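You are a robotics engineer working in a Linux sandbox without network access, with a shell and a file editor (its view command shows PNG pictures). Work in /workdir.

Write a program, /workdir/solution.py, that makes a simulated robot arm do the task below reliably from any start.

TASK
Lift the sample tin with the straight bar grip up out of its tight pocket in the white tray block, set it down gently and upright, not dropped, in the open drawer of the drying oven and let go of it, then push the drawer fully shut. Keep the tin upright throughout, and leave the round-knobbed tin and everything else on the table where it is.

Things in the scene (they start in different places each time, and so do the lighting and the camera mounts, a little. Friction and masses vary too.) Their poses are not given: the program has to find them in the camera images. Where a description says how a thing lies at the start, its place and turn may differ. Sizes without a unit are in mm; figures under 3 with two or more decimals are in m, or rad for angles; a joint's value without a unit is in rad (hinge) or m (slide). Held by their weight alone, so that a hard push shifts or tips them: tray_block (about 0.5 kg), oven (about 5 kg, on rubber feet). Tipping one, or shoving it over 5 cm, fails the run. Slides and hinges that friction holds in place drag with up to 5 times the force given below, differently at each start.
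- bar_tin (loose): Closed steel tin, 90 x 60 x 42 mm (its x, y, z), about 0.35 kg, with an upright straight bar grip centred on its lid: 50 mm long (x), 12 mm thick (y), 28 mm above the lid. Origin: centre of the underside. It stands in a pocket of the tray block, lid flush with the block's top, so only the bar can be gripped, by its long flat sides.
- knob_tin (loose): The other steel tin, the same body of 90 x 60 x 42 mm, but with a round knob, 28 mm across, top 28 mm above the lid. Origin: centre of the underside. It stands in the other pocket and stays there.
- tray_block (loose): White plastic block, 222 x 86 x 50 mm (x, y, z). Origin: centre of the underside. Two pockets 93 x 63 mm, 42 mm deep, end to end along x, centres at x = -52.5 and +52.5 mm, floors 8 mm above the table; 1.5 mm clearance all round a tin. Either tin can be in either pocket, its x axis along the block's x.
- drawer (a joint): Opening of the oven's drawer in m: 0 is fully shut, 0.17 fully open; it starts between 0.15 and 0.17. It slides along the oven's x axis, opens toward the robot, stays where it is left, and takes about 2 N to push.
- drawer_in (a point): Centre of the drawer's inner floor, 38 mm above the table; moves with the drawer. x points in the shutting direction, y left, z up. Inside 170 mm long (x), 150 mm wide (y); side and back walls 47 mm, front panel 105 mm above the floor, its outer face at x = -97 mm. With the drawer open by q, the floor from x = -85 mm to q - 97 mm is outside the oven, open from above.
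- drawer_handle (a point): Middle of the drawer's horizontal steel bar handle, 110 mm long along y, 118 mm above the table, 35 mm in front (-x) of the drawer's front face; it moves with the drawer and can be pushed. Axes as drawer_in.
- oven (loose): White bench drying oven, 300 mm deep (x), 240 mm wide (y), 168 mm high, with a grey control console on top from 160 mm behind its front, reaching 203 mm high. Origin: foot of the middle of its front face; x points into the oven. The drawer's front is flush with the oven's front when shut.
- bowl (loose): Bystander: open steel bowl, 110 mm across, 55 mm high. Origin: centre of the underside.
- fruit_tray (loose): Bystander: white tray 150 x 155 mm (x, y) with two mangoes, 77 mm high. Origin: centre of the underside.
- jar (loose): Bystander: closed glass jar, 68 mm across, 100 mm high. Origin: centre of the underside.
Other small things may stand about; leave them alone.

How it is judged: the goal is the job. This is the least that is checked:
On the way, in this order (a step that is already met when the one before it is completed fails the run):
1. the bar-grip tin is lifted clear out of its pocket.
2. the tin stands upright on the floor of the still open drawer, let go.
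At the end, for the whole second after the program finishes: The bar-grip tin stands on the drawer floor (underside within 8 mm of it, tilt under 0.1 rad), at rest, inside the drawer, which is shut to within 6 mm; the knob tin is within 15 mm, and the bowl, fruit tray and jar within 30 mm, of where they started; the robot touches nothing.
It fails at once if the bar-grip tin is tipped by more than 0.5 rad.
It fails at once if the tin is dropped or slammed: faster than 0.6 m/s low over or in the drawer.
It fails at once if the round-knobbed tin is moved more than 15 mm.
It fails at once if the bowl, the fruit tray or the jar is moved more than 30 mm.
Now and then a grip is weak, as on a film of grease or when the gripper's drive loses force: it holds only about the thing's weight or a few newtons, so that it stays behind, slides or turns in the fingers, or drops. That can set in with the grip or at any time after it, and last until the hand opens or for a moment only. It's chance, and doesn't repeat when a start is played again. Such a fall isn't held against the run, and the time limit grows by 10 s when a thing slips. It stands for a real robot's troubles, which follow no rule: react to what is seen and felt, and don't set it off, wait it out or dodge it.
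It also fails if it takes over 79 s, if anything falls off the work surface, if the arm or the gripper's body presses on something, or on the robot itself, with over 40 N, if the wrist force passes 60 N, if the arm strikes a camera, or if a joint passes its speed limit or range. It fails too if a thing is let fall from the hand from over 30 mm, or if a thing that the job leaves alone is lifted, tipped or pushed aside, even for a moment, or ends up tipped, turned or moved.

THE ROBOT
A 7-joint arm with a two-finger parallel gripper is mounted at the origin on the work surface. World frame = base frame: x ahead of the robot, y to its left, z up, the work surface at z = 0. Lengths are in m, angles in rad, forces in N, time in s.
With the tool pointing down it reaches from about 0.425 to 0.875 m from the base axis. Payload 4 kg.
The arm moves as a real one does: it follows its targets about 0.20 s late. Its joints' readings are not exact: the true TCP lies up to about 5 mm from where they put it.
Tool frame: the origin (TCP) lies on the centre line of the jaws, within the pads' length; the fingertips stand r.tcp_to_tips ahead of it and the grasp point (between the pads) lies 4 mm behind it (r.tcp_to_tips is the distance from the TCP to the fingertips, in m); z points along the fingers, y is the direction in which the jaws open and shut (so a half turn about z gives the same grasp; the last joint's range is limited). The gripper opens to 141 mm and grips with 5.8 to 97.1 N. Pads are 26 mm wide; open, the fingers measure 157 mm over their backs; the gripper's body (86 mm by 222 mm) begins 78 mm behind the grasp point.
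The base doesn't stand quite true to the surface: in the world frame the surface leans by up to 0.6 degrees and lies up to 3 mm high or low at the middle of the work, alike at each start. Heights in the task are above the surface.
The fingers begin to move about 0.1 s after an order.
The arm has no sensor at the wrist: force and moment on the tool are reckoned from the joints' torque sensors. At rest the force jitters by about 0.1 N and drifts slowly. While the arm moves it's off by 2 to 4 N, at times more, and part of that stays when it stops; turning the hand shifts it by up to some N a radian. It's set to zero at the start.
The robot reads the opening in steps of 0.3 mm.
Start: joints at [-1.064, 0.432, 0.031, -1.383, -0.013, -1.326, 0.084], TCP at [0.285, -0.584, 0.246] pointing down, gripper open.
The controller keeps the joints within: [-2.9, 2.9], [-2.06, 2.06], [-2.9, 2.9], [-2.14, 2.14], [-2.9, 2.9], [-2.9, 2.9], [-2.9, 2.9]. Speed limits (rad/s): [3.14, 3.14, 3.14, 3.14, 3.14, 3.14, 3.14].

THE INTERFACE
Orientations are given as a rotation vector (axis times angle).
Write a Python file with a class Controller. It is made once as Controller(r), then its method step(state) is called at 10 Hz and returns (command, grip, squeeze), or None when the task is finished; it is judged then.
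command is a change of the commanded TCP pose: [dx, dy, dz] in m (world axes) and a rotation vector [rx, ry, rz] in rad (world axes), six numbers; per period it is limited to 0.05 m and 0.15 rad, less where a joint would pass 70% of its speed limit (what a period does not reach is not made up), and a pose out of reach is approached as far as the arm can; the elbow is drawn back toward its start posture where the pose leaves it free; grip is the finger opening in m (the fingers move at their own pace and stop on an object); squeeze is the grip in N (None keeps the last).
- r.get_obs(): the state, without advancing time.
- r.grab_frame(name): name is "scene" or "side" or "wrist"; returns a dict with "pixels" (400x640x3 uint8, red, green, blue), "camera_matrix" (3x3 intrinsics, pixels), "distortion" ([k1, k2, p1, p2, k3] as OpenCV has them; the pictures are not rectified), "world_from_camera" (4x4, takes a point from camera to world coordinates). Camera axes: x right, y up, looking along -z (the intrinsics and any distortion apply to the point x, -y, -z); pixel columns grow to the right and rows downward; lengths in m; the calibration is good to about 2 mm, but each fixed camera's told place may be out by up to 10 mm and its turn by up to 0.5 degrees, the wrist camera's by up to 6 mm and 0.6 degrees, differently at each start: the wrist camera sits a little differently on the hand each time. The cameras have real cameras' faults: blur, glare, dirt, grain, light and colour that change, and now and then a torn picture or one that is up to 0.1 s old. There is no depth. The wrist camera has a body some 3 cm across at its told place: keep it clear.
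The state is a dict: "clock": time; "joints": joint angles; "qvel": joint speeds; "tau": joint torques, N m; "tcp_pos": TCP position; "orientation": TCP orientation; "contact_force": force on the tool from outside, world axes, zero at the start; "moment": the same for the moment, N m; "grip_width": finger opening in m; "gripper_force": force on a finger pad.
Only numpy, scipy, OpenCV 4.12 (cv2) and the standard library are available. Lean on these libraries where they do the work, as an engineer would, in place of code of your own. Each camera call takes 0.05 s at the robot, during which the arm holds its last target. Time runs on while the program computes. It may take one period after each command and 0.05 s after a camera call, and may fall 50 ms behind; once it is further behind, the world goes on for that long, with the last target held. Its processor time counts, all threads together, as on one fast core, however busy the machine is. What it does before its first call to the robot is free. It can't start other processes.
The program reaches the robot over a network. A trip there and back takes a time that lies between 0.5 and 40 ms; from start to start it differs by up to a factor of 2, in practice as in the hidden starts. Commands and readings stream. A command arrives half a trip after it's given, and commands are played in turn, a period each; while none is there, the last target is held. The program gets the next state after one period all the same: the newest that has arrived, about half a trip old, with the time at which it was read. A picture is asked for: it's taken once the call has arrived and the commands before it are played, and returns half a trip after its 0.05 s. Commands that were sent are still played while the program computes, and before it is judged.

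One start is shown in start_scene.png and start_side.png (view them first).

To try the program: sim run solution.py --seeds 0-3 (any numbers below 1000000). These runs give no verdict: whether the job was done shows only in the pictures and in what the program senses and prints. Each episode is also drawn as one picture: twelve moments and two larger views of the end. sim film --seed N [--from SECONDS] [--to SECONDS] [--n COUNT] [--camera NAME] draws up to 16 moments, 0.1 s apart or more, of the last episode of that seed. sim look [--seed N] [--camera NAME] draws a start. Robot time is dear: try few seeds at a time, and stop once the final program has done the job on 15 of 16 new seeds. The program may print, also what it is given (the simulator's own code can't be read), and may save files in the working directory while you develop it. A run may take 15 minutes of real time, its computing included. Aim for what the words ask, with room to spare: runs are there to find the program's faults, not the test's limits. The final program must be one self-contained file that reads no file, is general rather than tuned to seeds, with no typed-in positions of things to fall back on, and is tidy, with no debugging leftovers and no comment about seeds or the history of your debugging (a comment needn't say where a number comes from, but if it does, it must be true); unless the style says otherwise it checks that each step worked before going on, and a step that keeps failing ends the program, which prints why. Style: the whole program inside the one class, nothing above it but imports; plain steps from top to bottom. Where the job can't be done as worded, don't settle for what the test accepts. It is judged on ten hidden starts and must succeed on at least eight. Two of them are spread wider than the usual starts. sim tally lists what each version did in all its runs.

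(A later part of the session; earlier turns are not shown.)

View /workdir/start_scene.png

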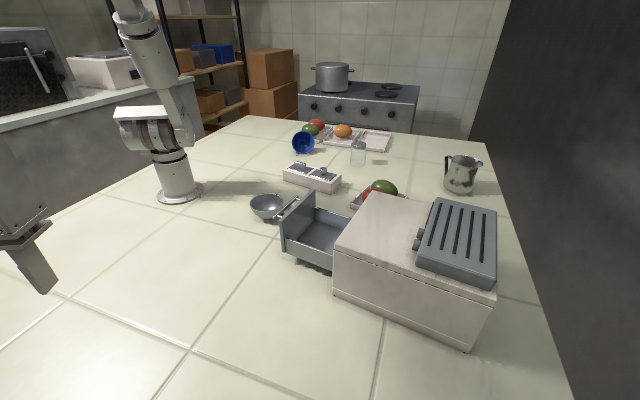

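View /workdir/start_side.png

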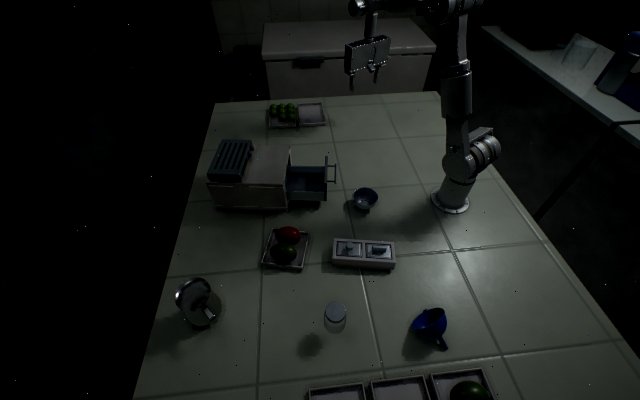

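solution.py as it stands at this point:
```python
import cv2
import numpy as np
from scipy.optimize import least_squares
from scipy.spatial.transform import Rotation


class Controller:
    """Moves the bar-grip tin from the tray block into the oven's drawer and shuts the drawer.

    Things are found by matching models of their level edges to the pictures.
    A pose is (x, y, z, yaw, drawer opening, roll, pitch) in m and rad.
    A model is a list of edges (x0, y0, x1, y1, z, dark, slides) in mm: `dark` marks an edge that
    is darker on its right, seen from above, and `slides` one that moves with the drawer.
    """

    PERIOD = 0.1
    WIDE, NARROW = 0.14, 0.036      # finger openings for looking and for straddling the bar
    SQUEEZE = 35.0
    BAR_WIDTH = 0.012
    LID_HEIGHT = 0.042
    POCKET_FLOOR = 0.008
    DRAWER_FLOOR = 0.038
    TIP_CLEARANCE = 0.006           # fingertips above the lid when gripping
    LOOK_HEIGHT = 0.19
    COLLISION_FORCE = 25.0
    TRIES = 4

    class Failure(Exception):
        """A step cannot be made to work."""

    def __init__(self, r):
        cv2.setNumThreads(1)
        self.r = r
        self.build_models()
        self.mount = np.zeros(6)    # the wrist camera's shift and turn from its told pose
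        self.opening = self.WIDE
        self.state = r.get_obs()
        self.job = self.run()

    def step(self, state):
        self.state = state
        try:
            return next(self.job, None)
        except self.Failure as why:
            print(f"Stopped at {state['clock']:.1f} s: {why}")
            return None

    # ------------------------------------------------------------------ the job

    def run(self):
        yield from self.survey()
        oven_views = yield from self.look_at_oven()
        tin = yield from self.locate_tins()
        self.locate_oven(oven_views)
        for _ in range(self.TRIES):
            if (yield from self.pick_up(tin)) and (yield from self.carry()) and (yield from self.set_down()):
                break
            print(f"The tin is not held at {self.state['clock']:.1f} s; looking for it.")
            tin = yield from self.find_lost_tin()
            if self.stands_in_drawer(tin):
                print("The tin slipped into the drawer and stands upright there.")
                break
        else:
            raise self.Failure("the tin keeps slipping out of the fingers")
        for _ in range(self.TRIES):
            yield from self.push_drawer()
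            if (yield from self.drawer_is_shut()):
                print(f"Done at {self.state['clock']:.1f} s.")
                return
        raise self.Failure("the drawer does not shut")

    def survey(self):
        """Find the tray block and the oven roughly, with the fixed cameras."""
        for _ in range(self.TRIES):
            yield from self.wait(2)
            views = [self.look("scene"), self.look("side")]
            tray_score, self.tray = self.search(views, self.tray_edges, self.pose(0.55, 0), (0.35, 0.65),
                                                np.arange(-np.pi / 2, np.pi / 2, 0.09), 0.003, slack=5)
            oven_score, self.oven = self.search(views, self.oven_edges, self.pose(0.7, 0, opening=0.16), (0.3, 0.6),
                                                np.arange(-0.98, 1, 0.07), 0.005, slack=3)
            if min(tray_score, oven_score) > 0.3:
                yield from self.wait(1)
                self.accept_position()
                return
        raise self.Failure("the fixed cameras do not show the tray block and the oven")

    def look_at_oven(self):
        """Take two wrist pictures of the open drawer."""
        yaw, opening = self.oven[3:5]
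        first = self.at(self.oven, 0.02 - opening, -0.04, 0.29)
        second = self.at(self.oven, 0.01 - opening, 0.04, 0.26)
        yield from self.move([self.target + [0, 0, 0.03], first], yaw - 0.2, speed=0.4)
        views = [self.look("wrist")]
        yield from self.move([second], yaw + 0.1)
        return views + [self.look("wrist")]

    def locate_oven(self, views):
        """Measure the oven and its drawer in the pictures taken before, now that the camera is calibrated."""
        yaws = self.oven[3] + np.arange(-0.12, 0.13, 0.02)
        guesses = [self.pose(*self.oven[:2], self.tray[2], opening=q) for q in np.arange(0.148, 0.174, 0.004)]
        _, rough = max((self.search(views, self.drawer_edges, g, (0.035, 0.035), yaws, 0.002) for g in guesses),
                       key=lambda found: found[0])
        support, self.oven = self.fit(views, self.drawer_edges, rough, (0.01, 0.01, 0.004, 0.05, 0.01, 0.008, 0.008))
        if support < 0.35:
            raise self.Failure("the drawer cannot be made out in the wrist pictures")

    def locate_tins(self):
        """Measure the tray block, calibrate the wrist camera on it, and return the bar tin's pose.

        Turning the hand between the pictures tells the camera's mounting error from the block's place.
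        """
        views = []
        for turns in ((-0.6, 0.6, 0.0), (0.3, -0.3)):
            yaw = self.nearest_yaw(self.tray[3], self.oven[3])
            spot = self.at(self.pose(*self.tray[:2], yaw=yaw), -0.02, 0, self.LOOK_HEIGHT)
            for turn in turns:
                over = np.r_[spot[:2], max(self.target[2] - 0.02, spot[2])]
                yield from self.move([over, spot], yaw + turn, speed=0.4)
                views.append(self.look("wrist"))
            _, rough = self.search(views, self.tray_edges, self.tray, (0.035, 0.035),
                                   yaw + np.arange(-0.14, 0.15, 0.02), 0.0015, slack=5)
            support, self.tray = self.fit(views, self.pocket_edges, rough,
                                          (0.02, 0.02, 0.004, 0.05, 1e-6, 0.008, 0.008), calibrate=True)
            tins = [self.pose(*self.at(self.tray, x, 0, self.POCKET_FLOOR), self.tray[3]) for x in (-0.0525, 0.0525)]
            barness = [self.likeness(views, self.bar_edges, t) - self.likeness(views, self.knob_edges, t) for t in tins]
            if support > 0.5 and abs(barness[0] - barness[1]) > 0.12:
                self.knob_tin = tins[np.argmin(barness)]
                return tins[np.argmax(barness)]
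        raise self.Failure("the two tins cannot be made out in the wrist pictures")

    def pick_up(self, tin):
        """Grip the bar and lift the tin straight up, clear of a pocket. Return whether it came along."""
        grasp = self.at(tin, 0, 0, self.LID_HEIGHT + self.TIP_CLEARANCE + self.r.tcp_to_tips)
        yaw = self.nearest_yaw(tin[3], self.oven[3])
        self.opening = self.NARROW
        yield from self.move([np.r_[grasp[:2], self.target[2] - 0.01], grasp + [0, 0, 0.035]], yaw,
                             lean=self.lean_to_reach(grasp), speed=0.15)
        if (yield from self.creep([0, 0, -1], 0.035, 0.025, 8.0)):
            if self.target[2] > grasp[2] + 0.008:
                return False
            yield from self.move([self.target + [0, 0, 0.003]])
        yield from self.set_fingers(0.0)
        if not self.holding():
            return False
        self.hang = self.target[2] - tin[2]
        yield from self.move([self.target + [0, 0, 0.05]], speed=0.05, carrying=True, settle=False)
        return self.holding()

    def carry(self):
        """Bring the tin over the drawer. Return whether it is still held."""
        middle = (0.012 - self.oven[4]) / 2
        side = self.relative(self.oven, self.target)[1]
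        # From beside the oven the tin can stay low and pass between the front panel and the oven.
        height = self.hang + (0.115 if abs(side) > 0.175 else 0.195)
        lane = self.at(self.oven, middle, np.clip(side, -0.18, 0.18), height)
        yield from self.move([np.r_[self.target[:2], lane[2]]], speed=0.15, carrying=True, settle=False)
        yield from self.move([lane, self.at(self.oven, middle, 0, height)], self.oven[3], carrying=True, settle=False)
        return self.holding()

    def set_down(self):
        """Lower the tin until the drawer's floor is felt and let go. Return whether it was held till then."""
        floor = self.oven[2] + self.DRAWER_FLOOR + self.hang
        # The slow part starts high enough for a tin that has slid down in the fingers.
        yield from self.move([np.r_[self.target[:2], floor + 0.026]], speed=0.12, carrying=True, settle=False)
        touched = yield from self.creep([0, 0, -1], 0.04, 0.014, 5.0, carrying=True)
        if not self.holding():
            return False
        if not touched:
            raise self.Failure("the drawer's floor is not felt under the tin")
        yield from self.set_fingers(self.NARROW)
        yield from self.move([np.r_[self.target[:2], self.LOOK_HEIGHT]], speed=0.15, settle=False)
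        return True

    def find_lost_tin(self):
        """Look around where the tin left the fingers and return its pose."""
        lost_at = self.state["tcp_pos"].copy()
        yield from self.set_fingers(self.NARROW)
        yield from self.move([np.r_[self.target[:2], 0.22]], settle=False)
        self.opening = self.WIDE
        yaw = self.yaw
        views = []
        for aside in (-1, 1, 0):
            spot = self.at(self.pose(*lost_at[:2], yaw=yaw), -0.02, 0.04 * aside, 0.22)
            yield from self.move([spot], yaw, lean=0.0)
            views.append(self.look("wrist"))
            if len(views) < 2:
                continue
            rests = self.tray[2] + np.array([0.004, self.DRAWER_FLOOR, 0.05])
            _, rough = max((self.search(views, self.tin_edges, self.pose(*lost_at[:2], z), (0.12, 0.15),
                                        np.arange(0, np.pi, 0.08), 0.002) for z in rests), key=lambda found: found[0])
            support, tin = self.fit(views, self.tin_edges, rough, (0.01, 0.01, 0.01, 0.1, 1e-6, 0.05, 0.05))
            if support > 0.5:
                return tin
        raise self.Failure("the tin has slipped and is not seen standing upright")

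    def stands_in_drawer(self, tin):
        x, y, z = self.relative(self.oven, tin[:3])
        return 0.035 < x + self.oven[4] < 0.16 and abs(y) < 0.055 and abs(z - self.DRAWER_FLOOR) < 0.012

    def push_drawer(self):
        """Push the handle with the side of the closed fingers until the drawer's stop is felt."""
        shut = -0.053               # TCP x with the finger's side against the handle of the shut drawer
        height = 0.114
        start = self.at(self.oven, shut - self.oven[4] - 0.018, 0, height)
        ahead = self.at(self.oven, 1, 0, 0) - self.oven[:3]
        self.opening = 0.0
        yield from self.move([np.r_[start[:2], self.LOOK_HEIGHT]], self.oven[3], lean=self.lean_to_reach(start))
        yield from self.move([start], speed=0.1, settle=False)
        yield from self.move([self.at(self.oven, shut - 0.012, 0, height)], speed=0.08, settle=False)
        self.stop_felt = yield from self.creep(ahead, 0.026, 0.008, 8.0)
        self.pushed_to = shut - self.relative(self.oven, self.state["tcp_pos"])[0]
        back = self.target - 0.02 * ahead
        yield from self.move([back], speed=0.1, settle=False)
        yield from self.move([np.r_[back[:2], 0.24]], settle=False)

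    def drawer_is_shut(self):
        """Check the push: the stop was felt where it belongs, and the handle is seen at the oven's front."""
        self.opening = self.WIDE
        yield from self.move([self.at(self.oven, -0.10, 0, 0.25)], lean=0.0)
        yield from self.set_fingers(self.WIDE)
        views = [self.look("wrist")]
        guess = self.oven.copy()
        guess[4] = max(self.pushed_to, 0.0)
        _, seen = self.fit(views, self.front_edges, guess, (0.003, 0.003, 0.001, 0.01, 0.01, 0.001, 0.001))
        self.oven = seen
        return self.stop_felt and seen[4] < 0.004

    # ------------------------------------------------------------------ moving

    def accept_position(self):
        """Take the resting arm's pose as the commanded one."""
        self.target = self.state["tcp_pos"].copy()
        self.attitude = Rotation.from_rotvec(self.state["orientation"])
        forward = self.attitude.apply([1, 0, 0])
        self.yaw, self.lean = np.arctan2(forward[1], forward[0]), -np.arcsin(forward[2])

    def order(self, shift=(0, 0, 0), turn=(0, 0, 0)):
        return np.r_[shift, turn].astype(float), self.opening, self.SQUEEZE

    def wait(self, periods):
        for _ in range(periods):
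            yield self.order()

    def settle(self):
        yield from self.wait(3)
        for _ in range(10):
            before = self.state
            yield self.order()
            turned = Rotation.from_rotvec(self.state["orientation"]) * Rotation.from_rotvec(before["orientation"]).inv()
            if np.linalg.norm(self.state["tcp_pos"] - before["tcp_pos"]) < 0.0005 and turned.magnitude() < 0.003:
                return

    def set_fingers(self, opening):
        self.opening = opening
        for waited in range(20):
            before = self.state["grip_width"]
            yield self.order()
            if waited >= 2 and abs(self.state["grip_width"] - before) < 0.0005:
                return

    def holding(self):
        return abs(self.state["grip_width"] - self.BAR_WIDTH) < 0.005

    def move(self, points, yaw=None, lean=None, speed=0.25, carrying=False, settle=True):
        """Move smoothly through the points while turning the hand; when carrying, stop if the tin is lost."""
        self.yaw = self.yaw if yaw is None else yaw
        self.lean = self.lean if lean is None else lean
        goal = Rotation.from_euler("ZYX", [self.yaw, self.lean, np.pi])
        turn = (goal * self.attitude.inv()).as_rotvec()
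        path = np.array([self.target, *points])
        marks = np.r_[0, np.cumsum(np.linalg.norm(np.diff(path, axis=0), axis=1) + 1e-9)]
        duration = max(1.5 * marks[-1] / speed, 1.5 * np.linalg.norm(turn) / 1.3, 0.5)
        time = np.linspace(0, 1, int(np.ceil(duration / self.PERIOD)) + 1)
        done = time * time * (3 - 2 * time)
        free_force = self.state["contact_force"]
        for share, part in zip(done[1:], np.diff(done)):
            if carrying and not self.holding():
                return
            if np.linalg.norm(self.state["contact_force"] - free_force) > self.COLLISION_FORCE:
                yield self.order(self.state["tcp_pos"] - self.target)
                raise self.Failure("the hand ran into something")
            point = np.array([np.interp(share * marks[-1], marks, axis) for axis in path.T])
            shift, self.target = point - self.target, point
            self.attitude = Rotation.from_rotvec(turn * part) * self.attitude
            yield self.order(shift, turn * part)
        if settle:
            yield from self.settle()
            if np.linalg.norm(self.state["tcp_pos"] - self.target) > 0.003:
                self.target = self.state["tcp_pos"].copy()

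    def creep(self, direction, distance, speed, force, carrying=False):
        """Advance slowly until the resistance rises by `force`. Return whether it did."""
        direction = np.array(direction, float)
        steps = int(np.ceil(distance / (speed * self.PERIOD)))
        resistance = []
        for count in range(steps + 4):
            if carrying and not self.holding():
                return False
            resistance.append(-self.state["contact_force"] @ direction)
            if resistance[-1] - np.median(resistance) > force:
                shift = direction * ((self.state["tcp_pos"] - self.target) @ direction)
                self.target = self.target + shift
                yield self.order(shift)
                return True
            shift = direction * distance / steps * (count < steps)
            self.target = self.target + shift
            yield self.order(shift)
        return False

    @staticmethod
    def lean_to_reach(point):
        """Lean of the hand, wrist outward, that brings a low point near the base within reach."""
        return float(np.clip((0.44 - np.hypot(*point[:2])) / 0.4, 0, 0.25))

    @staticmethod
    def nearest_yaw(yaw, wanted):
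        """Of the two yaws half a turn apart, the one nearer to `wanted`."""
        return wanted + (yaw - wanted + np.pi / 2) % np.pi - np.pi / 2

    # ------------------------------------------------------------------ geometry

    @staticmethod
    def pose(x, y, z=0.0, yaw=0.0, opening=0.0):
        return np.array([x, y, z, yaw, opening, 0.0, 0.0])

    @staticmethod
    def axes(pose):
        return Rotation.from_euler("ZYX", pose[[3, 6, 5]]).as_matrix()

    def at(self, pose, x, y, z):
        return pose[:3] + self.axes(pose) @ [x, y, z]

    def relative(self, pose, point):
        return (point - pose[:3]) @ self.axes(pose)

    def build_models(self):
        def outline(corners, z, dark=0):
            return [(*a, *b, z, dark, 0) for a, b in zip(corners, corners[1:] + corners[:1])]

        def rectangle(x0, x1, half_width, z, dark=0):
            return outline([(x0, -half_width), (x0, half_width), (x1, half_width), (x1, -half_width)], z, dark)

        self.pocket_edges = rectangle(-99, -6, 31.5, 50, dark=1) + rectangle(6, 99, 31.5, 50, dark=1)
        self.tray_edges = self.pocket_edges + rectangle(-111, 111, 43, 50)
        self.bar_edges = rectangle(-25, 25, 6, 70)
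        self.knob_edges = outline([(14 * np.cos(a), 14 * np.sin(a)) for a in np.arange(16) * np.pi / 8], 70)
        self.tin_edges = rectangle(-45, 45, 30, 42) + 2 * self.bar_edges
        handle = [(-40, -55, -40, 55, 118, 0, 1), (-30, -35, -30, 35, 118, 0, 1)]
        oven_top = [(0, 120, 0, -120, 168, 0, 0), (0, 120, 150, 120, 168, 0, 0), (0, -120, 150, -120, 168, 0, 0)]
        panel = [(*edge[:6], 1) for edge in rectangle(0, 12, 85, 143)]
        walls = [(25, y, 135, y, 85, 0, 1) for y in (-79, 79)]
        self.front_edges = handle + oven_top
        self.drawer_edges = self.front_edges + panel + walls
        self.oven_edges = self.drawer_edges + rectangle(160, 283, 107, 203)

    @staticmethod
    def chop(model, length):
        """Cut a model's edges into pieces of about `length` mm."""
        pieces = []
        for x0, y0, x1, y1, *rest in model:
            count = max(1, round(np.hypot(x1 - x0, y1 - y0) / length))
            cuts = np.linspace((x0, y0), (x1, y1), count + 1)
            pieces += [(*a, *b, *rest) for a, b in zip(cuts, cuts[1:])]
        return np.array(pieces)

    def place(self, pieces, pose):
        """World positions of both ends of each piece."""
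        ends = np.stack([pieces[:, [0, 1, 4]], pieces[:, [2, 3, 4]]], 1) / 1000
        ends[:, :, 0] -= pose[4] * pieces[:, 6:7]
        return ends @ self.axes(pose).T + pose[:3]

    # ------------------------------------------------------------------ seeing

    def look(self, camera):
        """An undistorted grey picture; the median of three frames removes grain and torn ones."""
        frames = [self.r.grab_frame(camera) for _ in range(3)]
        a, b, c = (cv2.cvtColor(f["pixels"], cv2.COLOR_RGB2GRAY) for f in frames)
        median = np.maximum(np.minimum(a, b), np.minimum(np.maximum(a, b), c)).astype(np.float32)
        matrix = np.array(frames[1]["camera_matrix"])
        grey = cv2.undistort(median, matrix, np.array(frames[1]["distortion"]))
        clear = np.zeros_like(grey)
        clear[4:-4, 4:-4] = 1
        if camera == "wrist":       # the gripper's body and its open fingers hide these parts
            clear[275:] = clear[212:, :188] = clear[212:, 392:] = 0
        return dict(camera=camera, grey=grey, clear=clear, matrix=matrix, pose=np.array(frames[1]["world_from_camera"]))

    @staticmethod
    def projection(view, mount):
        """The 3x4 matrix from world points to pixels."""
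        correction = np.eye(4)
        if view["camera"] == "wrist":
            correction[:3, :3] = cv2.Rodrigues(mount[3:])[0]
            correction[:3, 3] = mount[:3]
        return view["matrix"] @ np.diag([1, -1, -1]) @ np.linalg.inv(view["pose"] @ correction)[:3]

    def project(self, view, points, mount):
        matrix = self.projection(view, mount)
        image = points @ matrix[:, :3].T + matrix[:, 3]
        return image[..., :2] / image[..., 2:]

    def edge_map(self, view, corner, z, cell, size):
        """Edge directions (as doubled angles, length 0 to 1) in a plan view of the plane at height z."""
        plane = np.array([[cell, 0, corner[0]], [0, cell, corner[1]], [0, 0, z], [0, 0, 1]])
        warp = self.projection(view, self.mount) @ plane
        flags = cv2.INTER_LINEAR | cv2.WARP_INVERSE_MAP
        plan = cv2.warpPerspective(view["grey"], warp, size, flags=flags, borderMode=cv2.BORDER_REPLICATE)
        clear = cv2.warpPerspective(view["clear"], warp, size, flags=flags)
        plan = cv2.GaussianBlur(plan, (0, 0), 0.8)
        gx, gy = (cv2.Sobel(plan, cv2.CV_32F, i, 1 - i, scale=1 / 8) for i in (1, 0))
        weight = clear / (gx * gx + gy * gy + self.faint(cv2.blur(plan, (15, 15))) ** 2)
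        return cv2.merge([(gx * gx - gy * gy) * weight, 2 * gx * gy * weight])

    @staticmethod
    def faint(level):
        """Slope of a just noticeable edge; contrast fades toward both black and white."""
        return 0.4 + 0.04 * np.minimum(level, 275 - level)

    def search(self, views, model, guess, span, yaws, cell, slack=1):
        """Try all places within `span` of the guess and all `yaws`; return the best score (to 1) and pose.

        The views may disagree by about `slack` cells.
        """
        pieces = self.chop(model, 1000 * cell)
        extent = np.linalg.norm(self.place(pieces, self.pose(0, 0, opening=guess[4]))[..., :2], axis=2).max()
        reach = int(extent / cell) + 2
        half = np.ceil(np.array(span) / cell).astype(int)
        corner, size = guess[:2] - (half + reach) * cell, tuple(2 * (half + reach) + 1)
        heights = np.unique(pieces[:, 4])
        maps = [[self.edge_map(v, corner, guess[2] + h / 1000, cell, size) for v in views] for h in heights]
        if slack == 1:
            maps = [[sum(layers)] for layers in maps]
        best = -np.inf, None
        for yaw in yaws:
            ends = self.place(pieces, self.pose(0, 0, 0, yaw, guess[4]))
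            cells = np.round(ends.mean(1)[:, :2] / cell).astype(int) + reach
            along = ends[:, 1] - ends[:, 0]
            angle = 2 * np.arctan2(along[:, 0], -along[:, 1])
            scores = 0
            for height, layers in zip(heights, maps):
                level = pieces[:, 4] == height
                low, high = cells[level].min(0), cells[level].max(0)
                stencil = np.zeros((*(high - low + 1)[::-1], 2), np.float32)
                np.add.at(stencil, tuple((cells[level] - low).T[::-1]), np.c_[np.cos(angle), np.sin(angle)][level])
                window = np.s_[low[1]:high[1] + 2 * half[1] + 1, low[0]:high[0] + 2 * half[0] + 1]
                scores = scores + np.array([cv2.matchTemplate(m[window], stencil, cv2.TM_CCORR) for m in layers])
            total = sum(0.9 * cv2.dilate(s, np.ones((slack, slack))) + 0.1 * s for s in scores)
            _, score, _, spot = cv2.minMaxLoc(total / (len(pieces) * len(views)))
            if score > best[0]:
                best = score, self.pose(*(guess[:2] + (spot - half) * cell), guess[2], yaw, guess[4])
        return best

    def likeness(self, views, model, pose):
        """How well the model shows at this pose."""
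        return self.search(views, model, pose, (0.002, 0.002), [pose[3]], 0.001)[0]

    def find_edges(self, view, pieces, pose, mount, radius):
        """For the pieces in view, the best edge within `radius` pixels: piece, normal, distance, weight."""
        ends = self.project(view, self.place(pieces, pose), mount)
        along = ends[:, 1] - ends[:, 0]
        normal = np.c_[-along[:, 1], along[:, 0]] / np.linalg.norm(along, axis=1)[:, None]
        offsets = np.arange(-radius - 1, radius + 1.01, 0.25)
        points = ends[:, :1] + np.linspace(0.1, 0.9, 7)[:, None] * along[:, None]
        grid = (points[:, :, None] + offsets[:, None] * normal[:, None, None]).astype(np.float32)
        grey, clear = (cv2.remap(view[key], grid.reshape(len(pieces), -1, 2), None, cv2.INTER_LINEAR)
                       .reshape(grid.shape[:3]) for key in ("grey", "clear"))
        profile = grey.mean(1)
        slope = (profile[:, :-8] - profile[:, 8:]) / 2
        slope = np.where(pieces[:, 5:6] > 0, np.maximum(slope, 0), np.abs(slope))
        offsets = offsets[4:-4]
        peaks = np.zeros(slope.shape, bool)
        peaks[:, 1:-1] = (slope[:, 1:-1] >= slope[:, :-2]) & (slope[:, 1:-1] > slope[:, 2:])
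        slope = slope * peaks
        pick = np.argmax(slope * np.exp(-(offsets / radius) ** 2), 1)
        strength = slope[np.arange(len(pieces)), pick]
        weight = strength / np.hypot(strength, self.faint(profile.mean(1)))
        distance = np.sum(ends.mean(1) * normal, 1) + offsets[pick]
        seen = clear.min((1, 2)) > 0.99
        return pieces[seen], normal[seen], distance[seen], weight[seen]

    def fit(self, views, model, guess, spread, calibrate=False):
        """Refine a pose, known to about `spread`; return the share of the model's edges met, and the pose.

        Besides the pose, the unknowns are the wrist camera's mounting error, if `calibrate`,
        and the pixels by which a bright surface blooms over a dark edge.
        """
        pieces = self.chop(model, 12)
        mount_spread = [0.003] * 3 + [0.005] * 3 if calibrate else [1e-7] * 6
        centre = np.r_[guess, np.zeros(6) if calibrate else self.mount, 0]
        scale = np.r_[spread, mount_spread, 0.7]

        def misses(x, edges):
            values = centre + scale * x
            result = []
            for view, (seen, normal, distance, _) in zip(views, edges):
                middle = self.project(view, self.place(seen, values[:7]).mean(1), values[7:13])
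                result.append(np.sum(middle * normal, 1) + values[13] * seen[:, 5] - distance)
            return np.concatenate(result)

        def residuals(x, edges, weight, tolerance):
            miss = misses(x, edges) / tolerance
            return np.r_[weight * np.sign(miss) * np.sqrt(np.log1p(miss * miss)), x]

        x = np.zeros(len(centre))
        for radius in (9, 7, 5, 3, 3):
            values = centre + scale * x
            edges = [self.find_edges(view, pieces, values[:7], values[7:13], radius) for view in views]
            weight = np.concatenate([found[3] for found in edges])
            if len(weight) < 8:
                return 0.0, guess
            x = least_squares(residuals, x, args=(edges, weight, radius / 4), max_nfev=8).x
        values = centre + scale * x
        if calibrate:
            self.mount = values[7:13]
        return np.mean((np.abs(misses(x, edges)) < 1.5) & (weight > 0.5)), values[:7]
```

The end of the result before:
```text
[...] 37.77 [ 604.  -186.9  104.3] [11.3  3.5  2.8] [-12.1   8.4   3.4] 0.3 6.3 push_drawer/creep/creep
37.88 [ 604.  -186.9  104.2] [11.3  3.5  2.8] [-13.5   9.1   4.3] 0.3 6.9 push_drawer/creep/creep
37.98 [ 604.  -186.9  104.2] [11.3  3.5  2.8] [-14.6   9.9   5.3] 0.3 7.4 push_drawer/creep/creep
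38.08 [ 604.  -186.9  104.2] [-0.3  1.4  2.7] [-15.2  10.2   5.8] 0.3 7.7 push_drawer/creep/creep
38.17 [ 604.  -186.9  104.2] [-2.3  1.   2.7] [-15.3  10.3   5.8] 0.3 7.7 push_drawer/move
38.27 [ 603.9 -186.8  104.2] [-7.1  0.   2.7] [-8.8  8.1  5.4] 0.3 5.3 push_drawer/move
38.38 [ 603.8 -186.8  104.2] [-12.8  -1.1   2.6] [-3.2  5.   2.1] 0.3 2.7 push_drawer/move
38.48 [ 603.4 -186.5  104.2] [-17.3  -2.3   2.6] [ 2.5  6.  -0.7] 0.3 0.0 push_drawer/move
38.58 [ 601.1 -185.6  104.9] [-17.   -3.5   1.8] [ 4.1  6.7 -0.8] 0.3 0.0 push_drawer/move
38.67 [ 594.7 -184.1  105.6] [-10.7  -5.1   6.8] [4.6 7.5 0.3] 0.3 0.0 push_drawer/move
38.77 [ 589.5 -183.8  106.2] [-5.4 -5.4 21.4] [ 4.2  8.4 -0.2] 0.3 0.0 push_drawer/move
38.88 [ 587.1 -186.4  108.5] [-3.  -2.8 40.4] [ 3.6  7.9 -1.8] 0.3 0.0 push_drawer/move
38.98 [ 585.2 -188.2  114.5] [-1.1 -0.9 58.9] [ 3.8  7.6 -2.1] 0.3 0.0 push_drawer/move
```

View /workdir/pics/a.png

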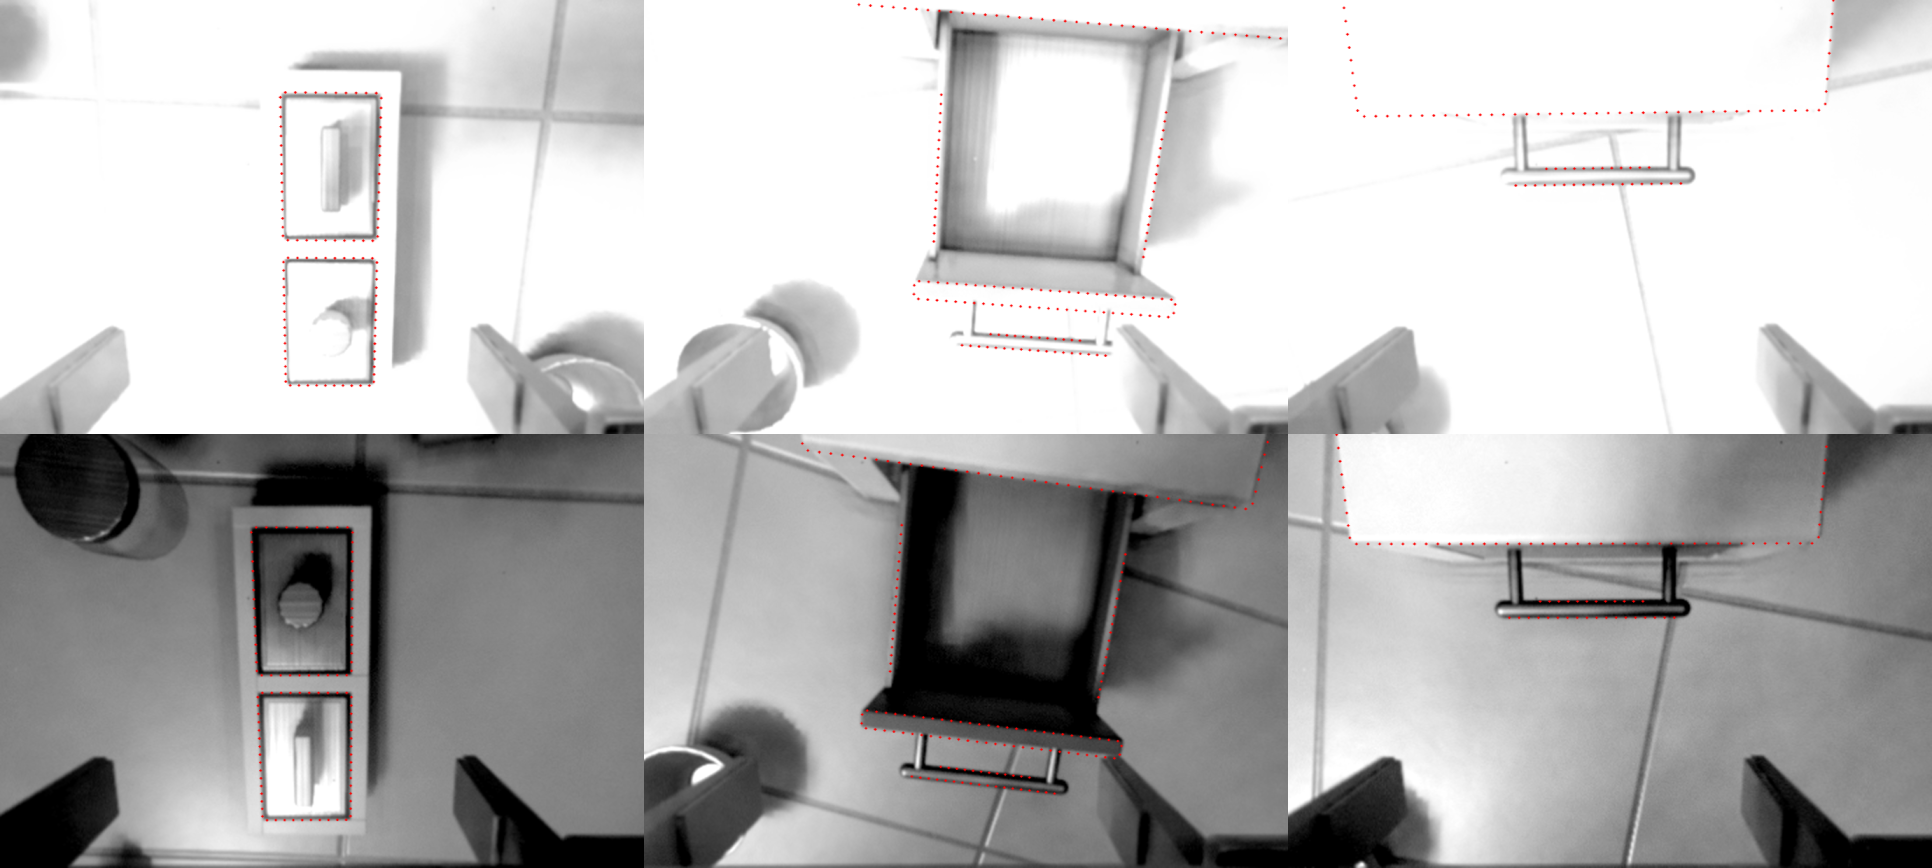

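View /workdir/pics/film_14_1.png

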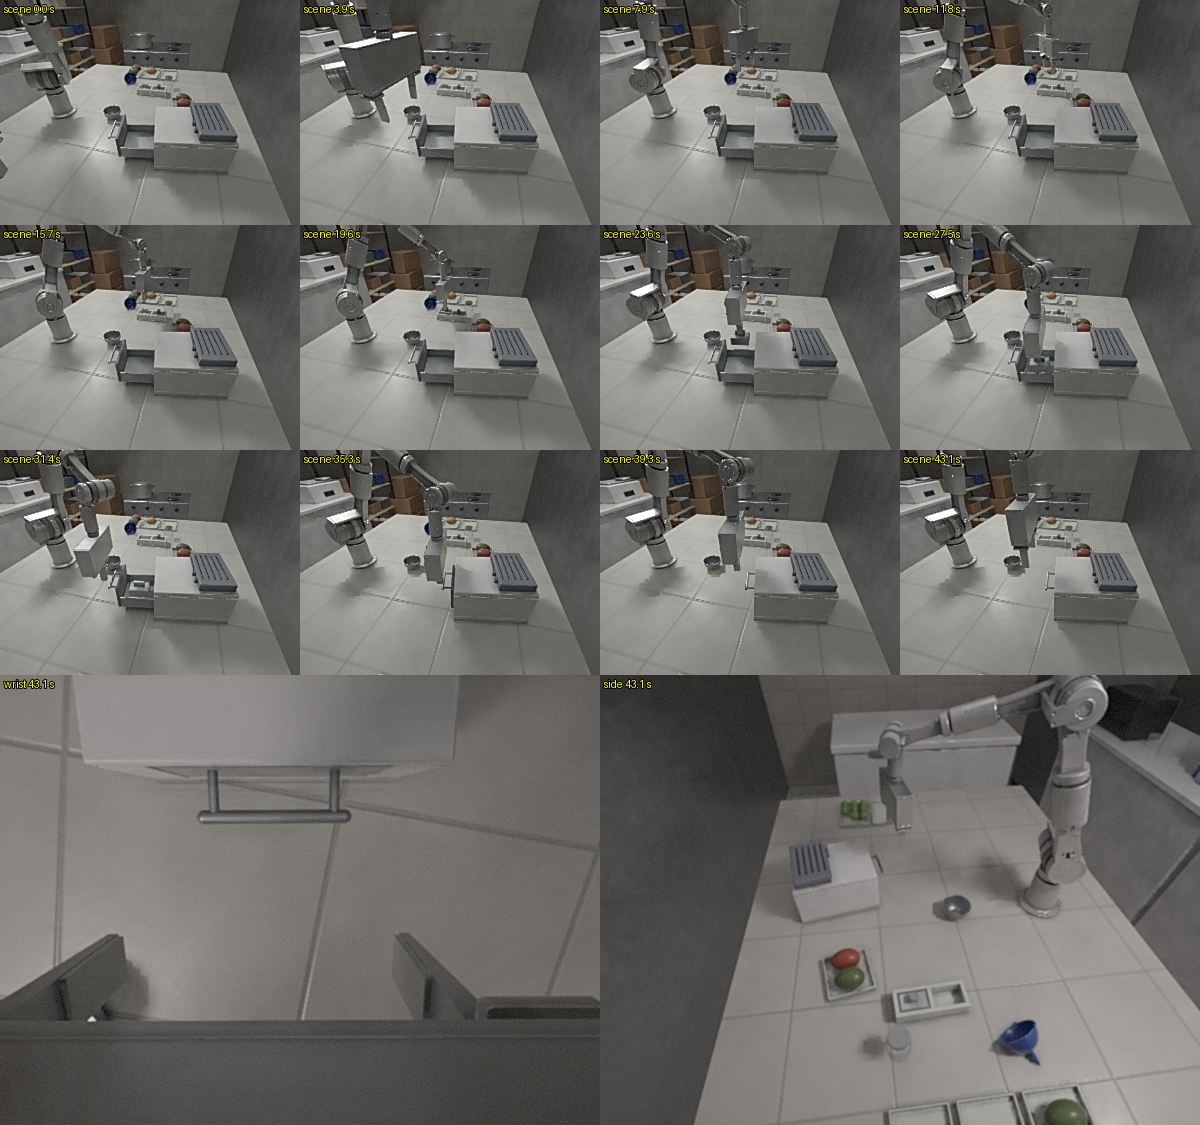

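```bash
cd /workdir; python3 - <<'E'
s=open('solution.py').read()
s=s.replace('''            views.append(self.look("wrist"))
            if len(views) < 2:''','''            views.append(self.look("wrist"))
            self.hide_knob_tin(views[-1])
            if len(views) < 2:''')
s=s.replace('''    def stands_in_drawer(''','''    def hide_knob_tin(self, view):
        lid = self.place(np.array(self.lid_edges), self.knob_tin)[:, 0]
        cv2.fillConvexPoly(view["clear"], np.round(self.project(view, lid, self.mount)).astype(np.int32), 0)

    def stands_in_drawer(''')
s=s.replace("        self.tin_edges = rectangle(-45, 45, 30, 42) + 2 * self.bar_edges","        self.lid_edges = rectangle(-45, 45, 30, 42)\n        self.tin_edges = self.lid_edges + 3 * self.bar_edges")
open('solution.py','w').write(s)
E
python3 dev/mk.py; sim run dev/dbg.py --seeds 2-11 | grep -v '^ *$' | grep -v drawn
```

```text
seed 2: ran (39.32 s, 2.84 s of it while the program computed)
  peaks (forces smoothed over 0.04 s; joint_speed as a share of its limit): {'wrist_N': 15.35, 'joint_speed': 0.5}
  printed:
    search 0.54 [ 0.547   0.189   0.     -0.2208]
    search 0.62 [ 0.66  -0.145  0.    -0.14 ]
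    13.3 fit 1.0 [ 0.5376  0.1768 -0.0039 -0.1823 -0.     -0.0001  0.0021] d [ 0.0041  0.0013 -0.0039] [-0.0019  0.0028  0.003   0.0036  0.0017 -0.0003] 0.13
       like 0.02   like 0.58   like 0.72   like -0.0313.3 fit 0.92 [ 0.6603 -0.151  -0.016  -0.1683  0.1684  0.0033 -0.0039] d [ 0.0043  0.002  -0.0121]  0.16
    18.3 creep False 0.035 of 0.035
    24.9 creep True 0.0146 of 0.04
    34.9 creep True 0.0092 of 0.026
    37.7 fit 0.79 [ 0.6577 -0.154  -0.0158 -0.1669  0.0017  0.0034 -0.0039] d [-0.0026 -0.0031  0.0002]  0.08
    Done at 37.7 s.
    /workdir/data/run_1799224551891.pkl
seed 3: ran (40.68 s, 2.41 s of it while the program computed)
  peaks (forces smoothed over 0.04 s; joint_speed as a share of its limit): {'wrist_N': 18.78, 'joint_speed': 0.4}
  printed:
    search 0.61 [0.418  0.261  0.     0.2292]
    search 0.63 [ 0.685 -0.19   0.     0.   ]
    12.8 fit 1.0 [ 0.4152  0.2627 -0.0016  0.1904  0.      0.001   0.0032] d [ 0.0002  0.0002 -0.0016] [-0.0001  0.0001  0.0009  0.0012 -0.0003 -0.0001] 0.12
       like -0.0   like 0.77   like 0.73   like 0.0412.8 fit 0.87 [ 0.6844 -0.1922 -0.0056  0.0379  0.1554 -0.0068 -0.0015] d [ 0.0014 -0.0002 -0.0041]  0.17
    17.7 creep False 0.035 of 0.035
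    26.2 creep True 0.0231 of 0.04
    36.5 creep True 0.0095 of 0.026
    39.2 fit 0.95 [ 0.6842 -0.1921 -0.0061  0.0376  0.0034 -0.0068 -0.0015] d [-0.0002  0.0001 -0.0005]  0.07
    Done at 39.2 s.
    /workdir/data/run_1799224553478.pkl
seed 4: ran (42.88 s, 2.52 s of it while the program computed)
  peaks (forces smoothed over 0.04 s; joint_speed as a share of its limit): {'wrist_N': 20.46, 'joint_speed': 0.39}
  printed:
    search 0.68 [0.424  0.372  0.     0.3192]
    search 0.62 [ 0.665 -0.245  0.    -0.14 ]
    14.0 fit 1.0 [ 0.4262  0.3695 -0.0057  0.3052 -0.      0.      0.0039] d [-0.0008  0.0005 -0.0057] [-0.0005 -0.0012  0.0031  0.0004  0.     -0.0002] 0.12
       like 0.66   like -0.11   like -0.04   like 0.5714.0 fit 0.79 [ 0.6641 -0.2444 -0.0146 -0.1611  0.1625 -0.0004 -0.003 ] d [ 0.0011  0.0046 -0.0088]  0.14
    18.5 creep False 0.035 of 0.035
    27.5 creep True 0.0193 of 0.04
    38.5 creep True 0.0143 of 0.026
    41.3 fit 0.83 [ 0.666  -0.245  -0.0146 -0.1581 -0.0011 -0.0004 -0.0029] d [ 0.0019 -0.0005 -0.0001]  0.08
    Done at 41.3 s.
    /workdir/data/run_1799224556644.pkl
seed 5: ran (42.2 s, 2.48 s of it while the program computed)
  peaks (forces smoothed over 0.04 s; joint_speed as a share of its limit): {'wrist_N': 15.32, 'joint_speed': 0.5}
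  printed:
    search 0.61 [ 0.442   0.294   0.     -0.4008]
    search 0.62 [ 0.615 -0.295  0.    -0.07 ]
    13.6 fit 1.0 [ 0.4404  0.297  -0.0046 -0.3647  0.     -0.0001  0.003 ] d [-0.0031  0.003  -0.0046] [-0.0016 -0.0036  0.0018 -0.0024  0.0021  0.0005] 0.14
       like 0.67   like 0.02   like -0.01   like 0.5613.6 fit 0.91 [ 0.6008 -0.2992 -0.0075 -0.0872  0.1495 -0.0059 -0.0016] d [-0.0042 -0.0002 -0.0029]  0.15
    18.3 creep False 0.035 of 0.035
    27.3 creep True 0.0179 of 0.04
    37.8 creep True 0.0147 of 0.026
    40.6 fit 0.93 [ 0.6027 -0.2989 -0.0089 -0.0837 -0.0009 -0.006  -0.0016] d [ 0.0019  0.0003 -0.0014]  0.08
    Done at 40.6 s.
    /workdir/data/run_1799224557596.pkl
seed 6: ran (40.73 s, 2.67 s of it while the program computed)
  peaks (forces smoothed over 0.04 s; joint_speed as a share of its limit): {'wrist_N': 13.03, 'joint_speed': 0.39}
  printed:
    search 0.69 [0.484  0.27   0.     0.1392]
    search 0.6 [ 0.61  -0.135  0.    -0.07 ]
    13.8 fit 1.0 [ 0.486   0.2621 -0.0006  0.1488  0.      0.0014  0.0043] d [ 0.0005  0.0026 -0.0006] [-0.0019  0.0009  0.0006  0.0016  0.0002 -0.0003] 0.13
       like 0.68   like -0.1   like -0.05   like 0.5513.8 fit 0.73 [ 0.6054 -0.1395 -0.0047 -0.0416  0.1699  0.0044 -0.0115] d [ 0.0014  0.0035 -0.0041]  0.16
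    18.4 creep False 0.035 of 0.035
    26.3 creep True 0.022 of 0.04
    36.5 creep True 0.0132 of 0.026
    39.2 fit 0.9 [ 0.6071 -0.1411 -0.0038 -0.0447 -0.001   0.0045 -0.0115] d [ 0.0016 -0.0015  0.0009]  0.07
    Done at 39.2 s.
    /workdir/data/run_1799224615004.pkl
seed 7: ran (61.76 s, 2.72 s of it while the program computed)
  peaks (forces smoothed over 0.04 s; joint_speed as a share of its limit): {'wrist_N': 13.99, 'joint_speed': 0.39}
  printed:
    search 0.73 [0.559  0.114  0.     0.2292]
    search 0.59 [ 0.695 -0.125  0.    -0.14 ]
    12.8 fit 1.0 [ 0.5577  0.1076 -0.0024  0.2459  0.      0.0001  0.0045] d [ 0.0002 -0.0004 -0.0024] [ 0.0003  0.0009  0.0017  0.0021 -0.0001  0.    ] 0.13
       like 0.67   like 0.02   like -0.02   like 0.5812.8 fit 0.86 [ 0.6946 -0.1309 -0.0051 -0.0954  0.1594 -0.0078 -0.0169] d [ 0.0036 -0.0019 -0.0027]  0.15
    17.6 creep False 0.035 of 0.035
    25.0 creep True 0.0236 of 0.04
    34.6 creep True 0.0087 of 0.026
    37.3 fit 1.0 [ 0.6946 -0.1304 -0.0061 -0.0988  0.0044 -0.0078 -0.0169] d [-0.      0.0004 -0.001 ]  0.07
    42.1 creep True 0.0086 of 0.026
    44.9 fit 0.85 [ 0.6946 -0.1304 -0.0064 -0.1002  0.0043 -0.0078 -0.0169] d [-0.      0.     -0.0003]  0.09
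    49.8 creep True 0.0087 of 0.026
    52.6 fit 0.98 [ 0.6947 -0.1305 -0.0064 -0.0999  0.0044 -0.0078 -0.0169] d [ 0.0001 -0.      0.    ]  0.08
    57.4 creep True 0.0086 of 0.026
    60.2 fit 0.88 [ 0.6947 -0.1304 -0.0064 -0.1011 -0.0044 -0.0078 -0.0169] d [-0.      0.0001 -0.    ]  0.07
    Done at 60.2 s.
    /workdir/data/run_1799224643970.pkl
seed 8: ran (40.75 s, 2.57 s of it while the program computed)
  peaks (forces smoothed over 0.04 s; joint_speed as a share of its limit): {'wrist_N': 18.0, 'joint_speed': 0.6}
  printed:
    search 0.47 [ 0.484   0.267   0.     -0.3108]
    search 0.55 [ 0.645 -0.12   0.     0.14 ]
    12.7 fit 1.0 [ 0.4734  0.2788 -0.0028 -0.3172 -0.      0.0018  0.0031] d [ 0.0014 -0.0002 -0.0028] [ 0.0002  0.0012  0.0019  0.0029 -0.0002 -0.0002] 0.11
       like 0.72   like 0.02   like -0.03   like 0.5112.7 fit 0.87 [ 0.6375 -0.1006 -0.0077  0.1128  0.167   0.0047 -0.0072] d [ 0.0025 -0.0006 -0.0049]  0.14
    17.5 creep False 0.035 of 0.035
    25.6 creep True 0.022 of 0.04
    36.4 creep True 0.0133 of 0.026
    39.2 fit 0.88 [ 0.6394 -0.1026 -0.0059  0.1142 -0.0019  0.0047 -0.0072] d [ 0.002  -0.0021  0.0018]  0.08
    Done at 39.2 s.
    /workdir/data/run_1799224621042.pkl
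seed 9: ran (39.19 s, 2.63 s of it while the program computed)
  peaks (forces smoothed over 0.04 s; joint_speed as a share of its limit): {'wrist_N': 14.63, 'joint_speed': 0.61}
  printed:
    search 0.54 [ 0.442   0.183   0.     -0.4008]
    search 0.5 [ 0.64  -0.195  0.     0.07 ]
    12.0 fit 1.0 [ 0.441   0.1685 -0.0021 -0.378   0.      0.0013 -0.0014] d [ 0.0005  0.0035 -0.0021] [-0.0028 -0.0006  0.0011 -0.0013  0.0024 -0.0001] 0.13
       like 0.05   like 0.58   like 0.59   like 0.0612.0 fit 0.9 [ 0.6427 -0.2114 -0.0077  0.1091  0.1673 -0.0064  0.0004] d [ 0.0007 -0.0004 -0.0056]  0.15
    17.1 creep False 0.035 of 0.035
    24.7 creep True 0.0216 of 0.04
    34.8 creep True 0.0105 of 0.026
    37.6 fit 0.88 [ 0.6407 -0.2106 -0.008   0.1133 -0.0003 -0.0064  0.0003] d [-0.002   0.0007 -0.0003]  0.08
    Done at 37.6 s.
    /workdir/data/run_1799224620470.pkl
seed 10: ran (41.55 s, 2.57 s of it while the program computed)
  peaks (forces smoothed over 0.04 s; joint_speed as a share of its limit): {'wrist_N': 17.82, 'joint_speed': 0.41}
  printed:
    search 0.68 [ 0.442   0.306   0.     -0.0408]
    search 0.68 [ 0.67 -0.25  0.   -0.14]
    12.9 fit 1.0 [ 0.4395  0.2904 -0.0048 -0.0543  0.      0.0009  0.0011] d [ 0.0035 -0.0036 -0.0048] [ 0.0028  0.0022  0.0033  0.0023 -0.0027 -0.0004] 0.13
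       like 0.12   like 0.47   like 0.57   like 0.112.9 fit 0.84 [ 0.6634 -0.264  -0.011  -0.1418  0.16   -0.0046 -0.0033] d [-0.0006  0.     -0.0063]  0.16
    17.8 creep False 0.035 of 0.035
    26.4 creep True 0.0211 of 0.04
    37.2 creep True 0.0143 of 0.026
    40.0 fit 0.88 [ 0.6654 -0.2621 -0.0104 -0.146  -0.0007 -0.0047 -0.0033] d [0.002  0.0019 0.0007]  0.08
    Done at 40.0 s.
    /workdir/data/run_1799224670969.pkl
seed 11: ran (38.26 s, 2.59 s of it while the program computed)
  peaks (forces smoothed over 0.04 s; joint_speed as a share of its limit): {'wrist_N': 14.81, 'joint_speed': 0.4}
  printed:
    search 0.41 [0.502  0.096  0.     0.3192]
    search 0.51 [ 0.63  -0.125  0.    -0.21 ]
    12.6 fit 1.0 [ 0.4976  0.1016 -0.0049  0.3592  0.     -0.0008  0.0004] d [ 0.0031  0.0056 -0.0049] [-0.0029  0.0035  0.0037  0.0034  0.0036  0.0001] 0.12
       like -0.01   like 0.49   like 0.65   like 0.0212.6 fit 0.84 [ 0.618  -0.1151 -0.0103 -0.1871  0.1531  0.0142 -0.0025] d [ 0.      0.0019 -0.0054]  0.16
    17.5 creep False 0.035 of 0.035
    23.9 creep True 0.0155 of 0.04
    33.9 creep True 0.0131 of 0.026
    36.7 fit 0.95 [ 0.6192 -0.1174 -0.0095 -0.1867 -0.0018  0.0143 -0.0025] d [ 0.0012 -0.0022  0.0008]  0.08
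    Done at 36.7 s.
    /workdir/data/run_1799224675170.pkl
10 run
```

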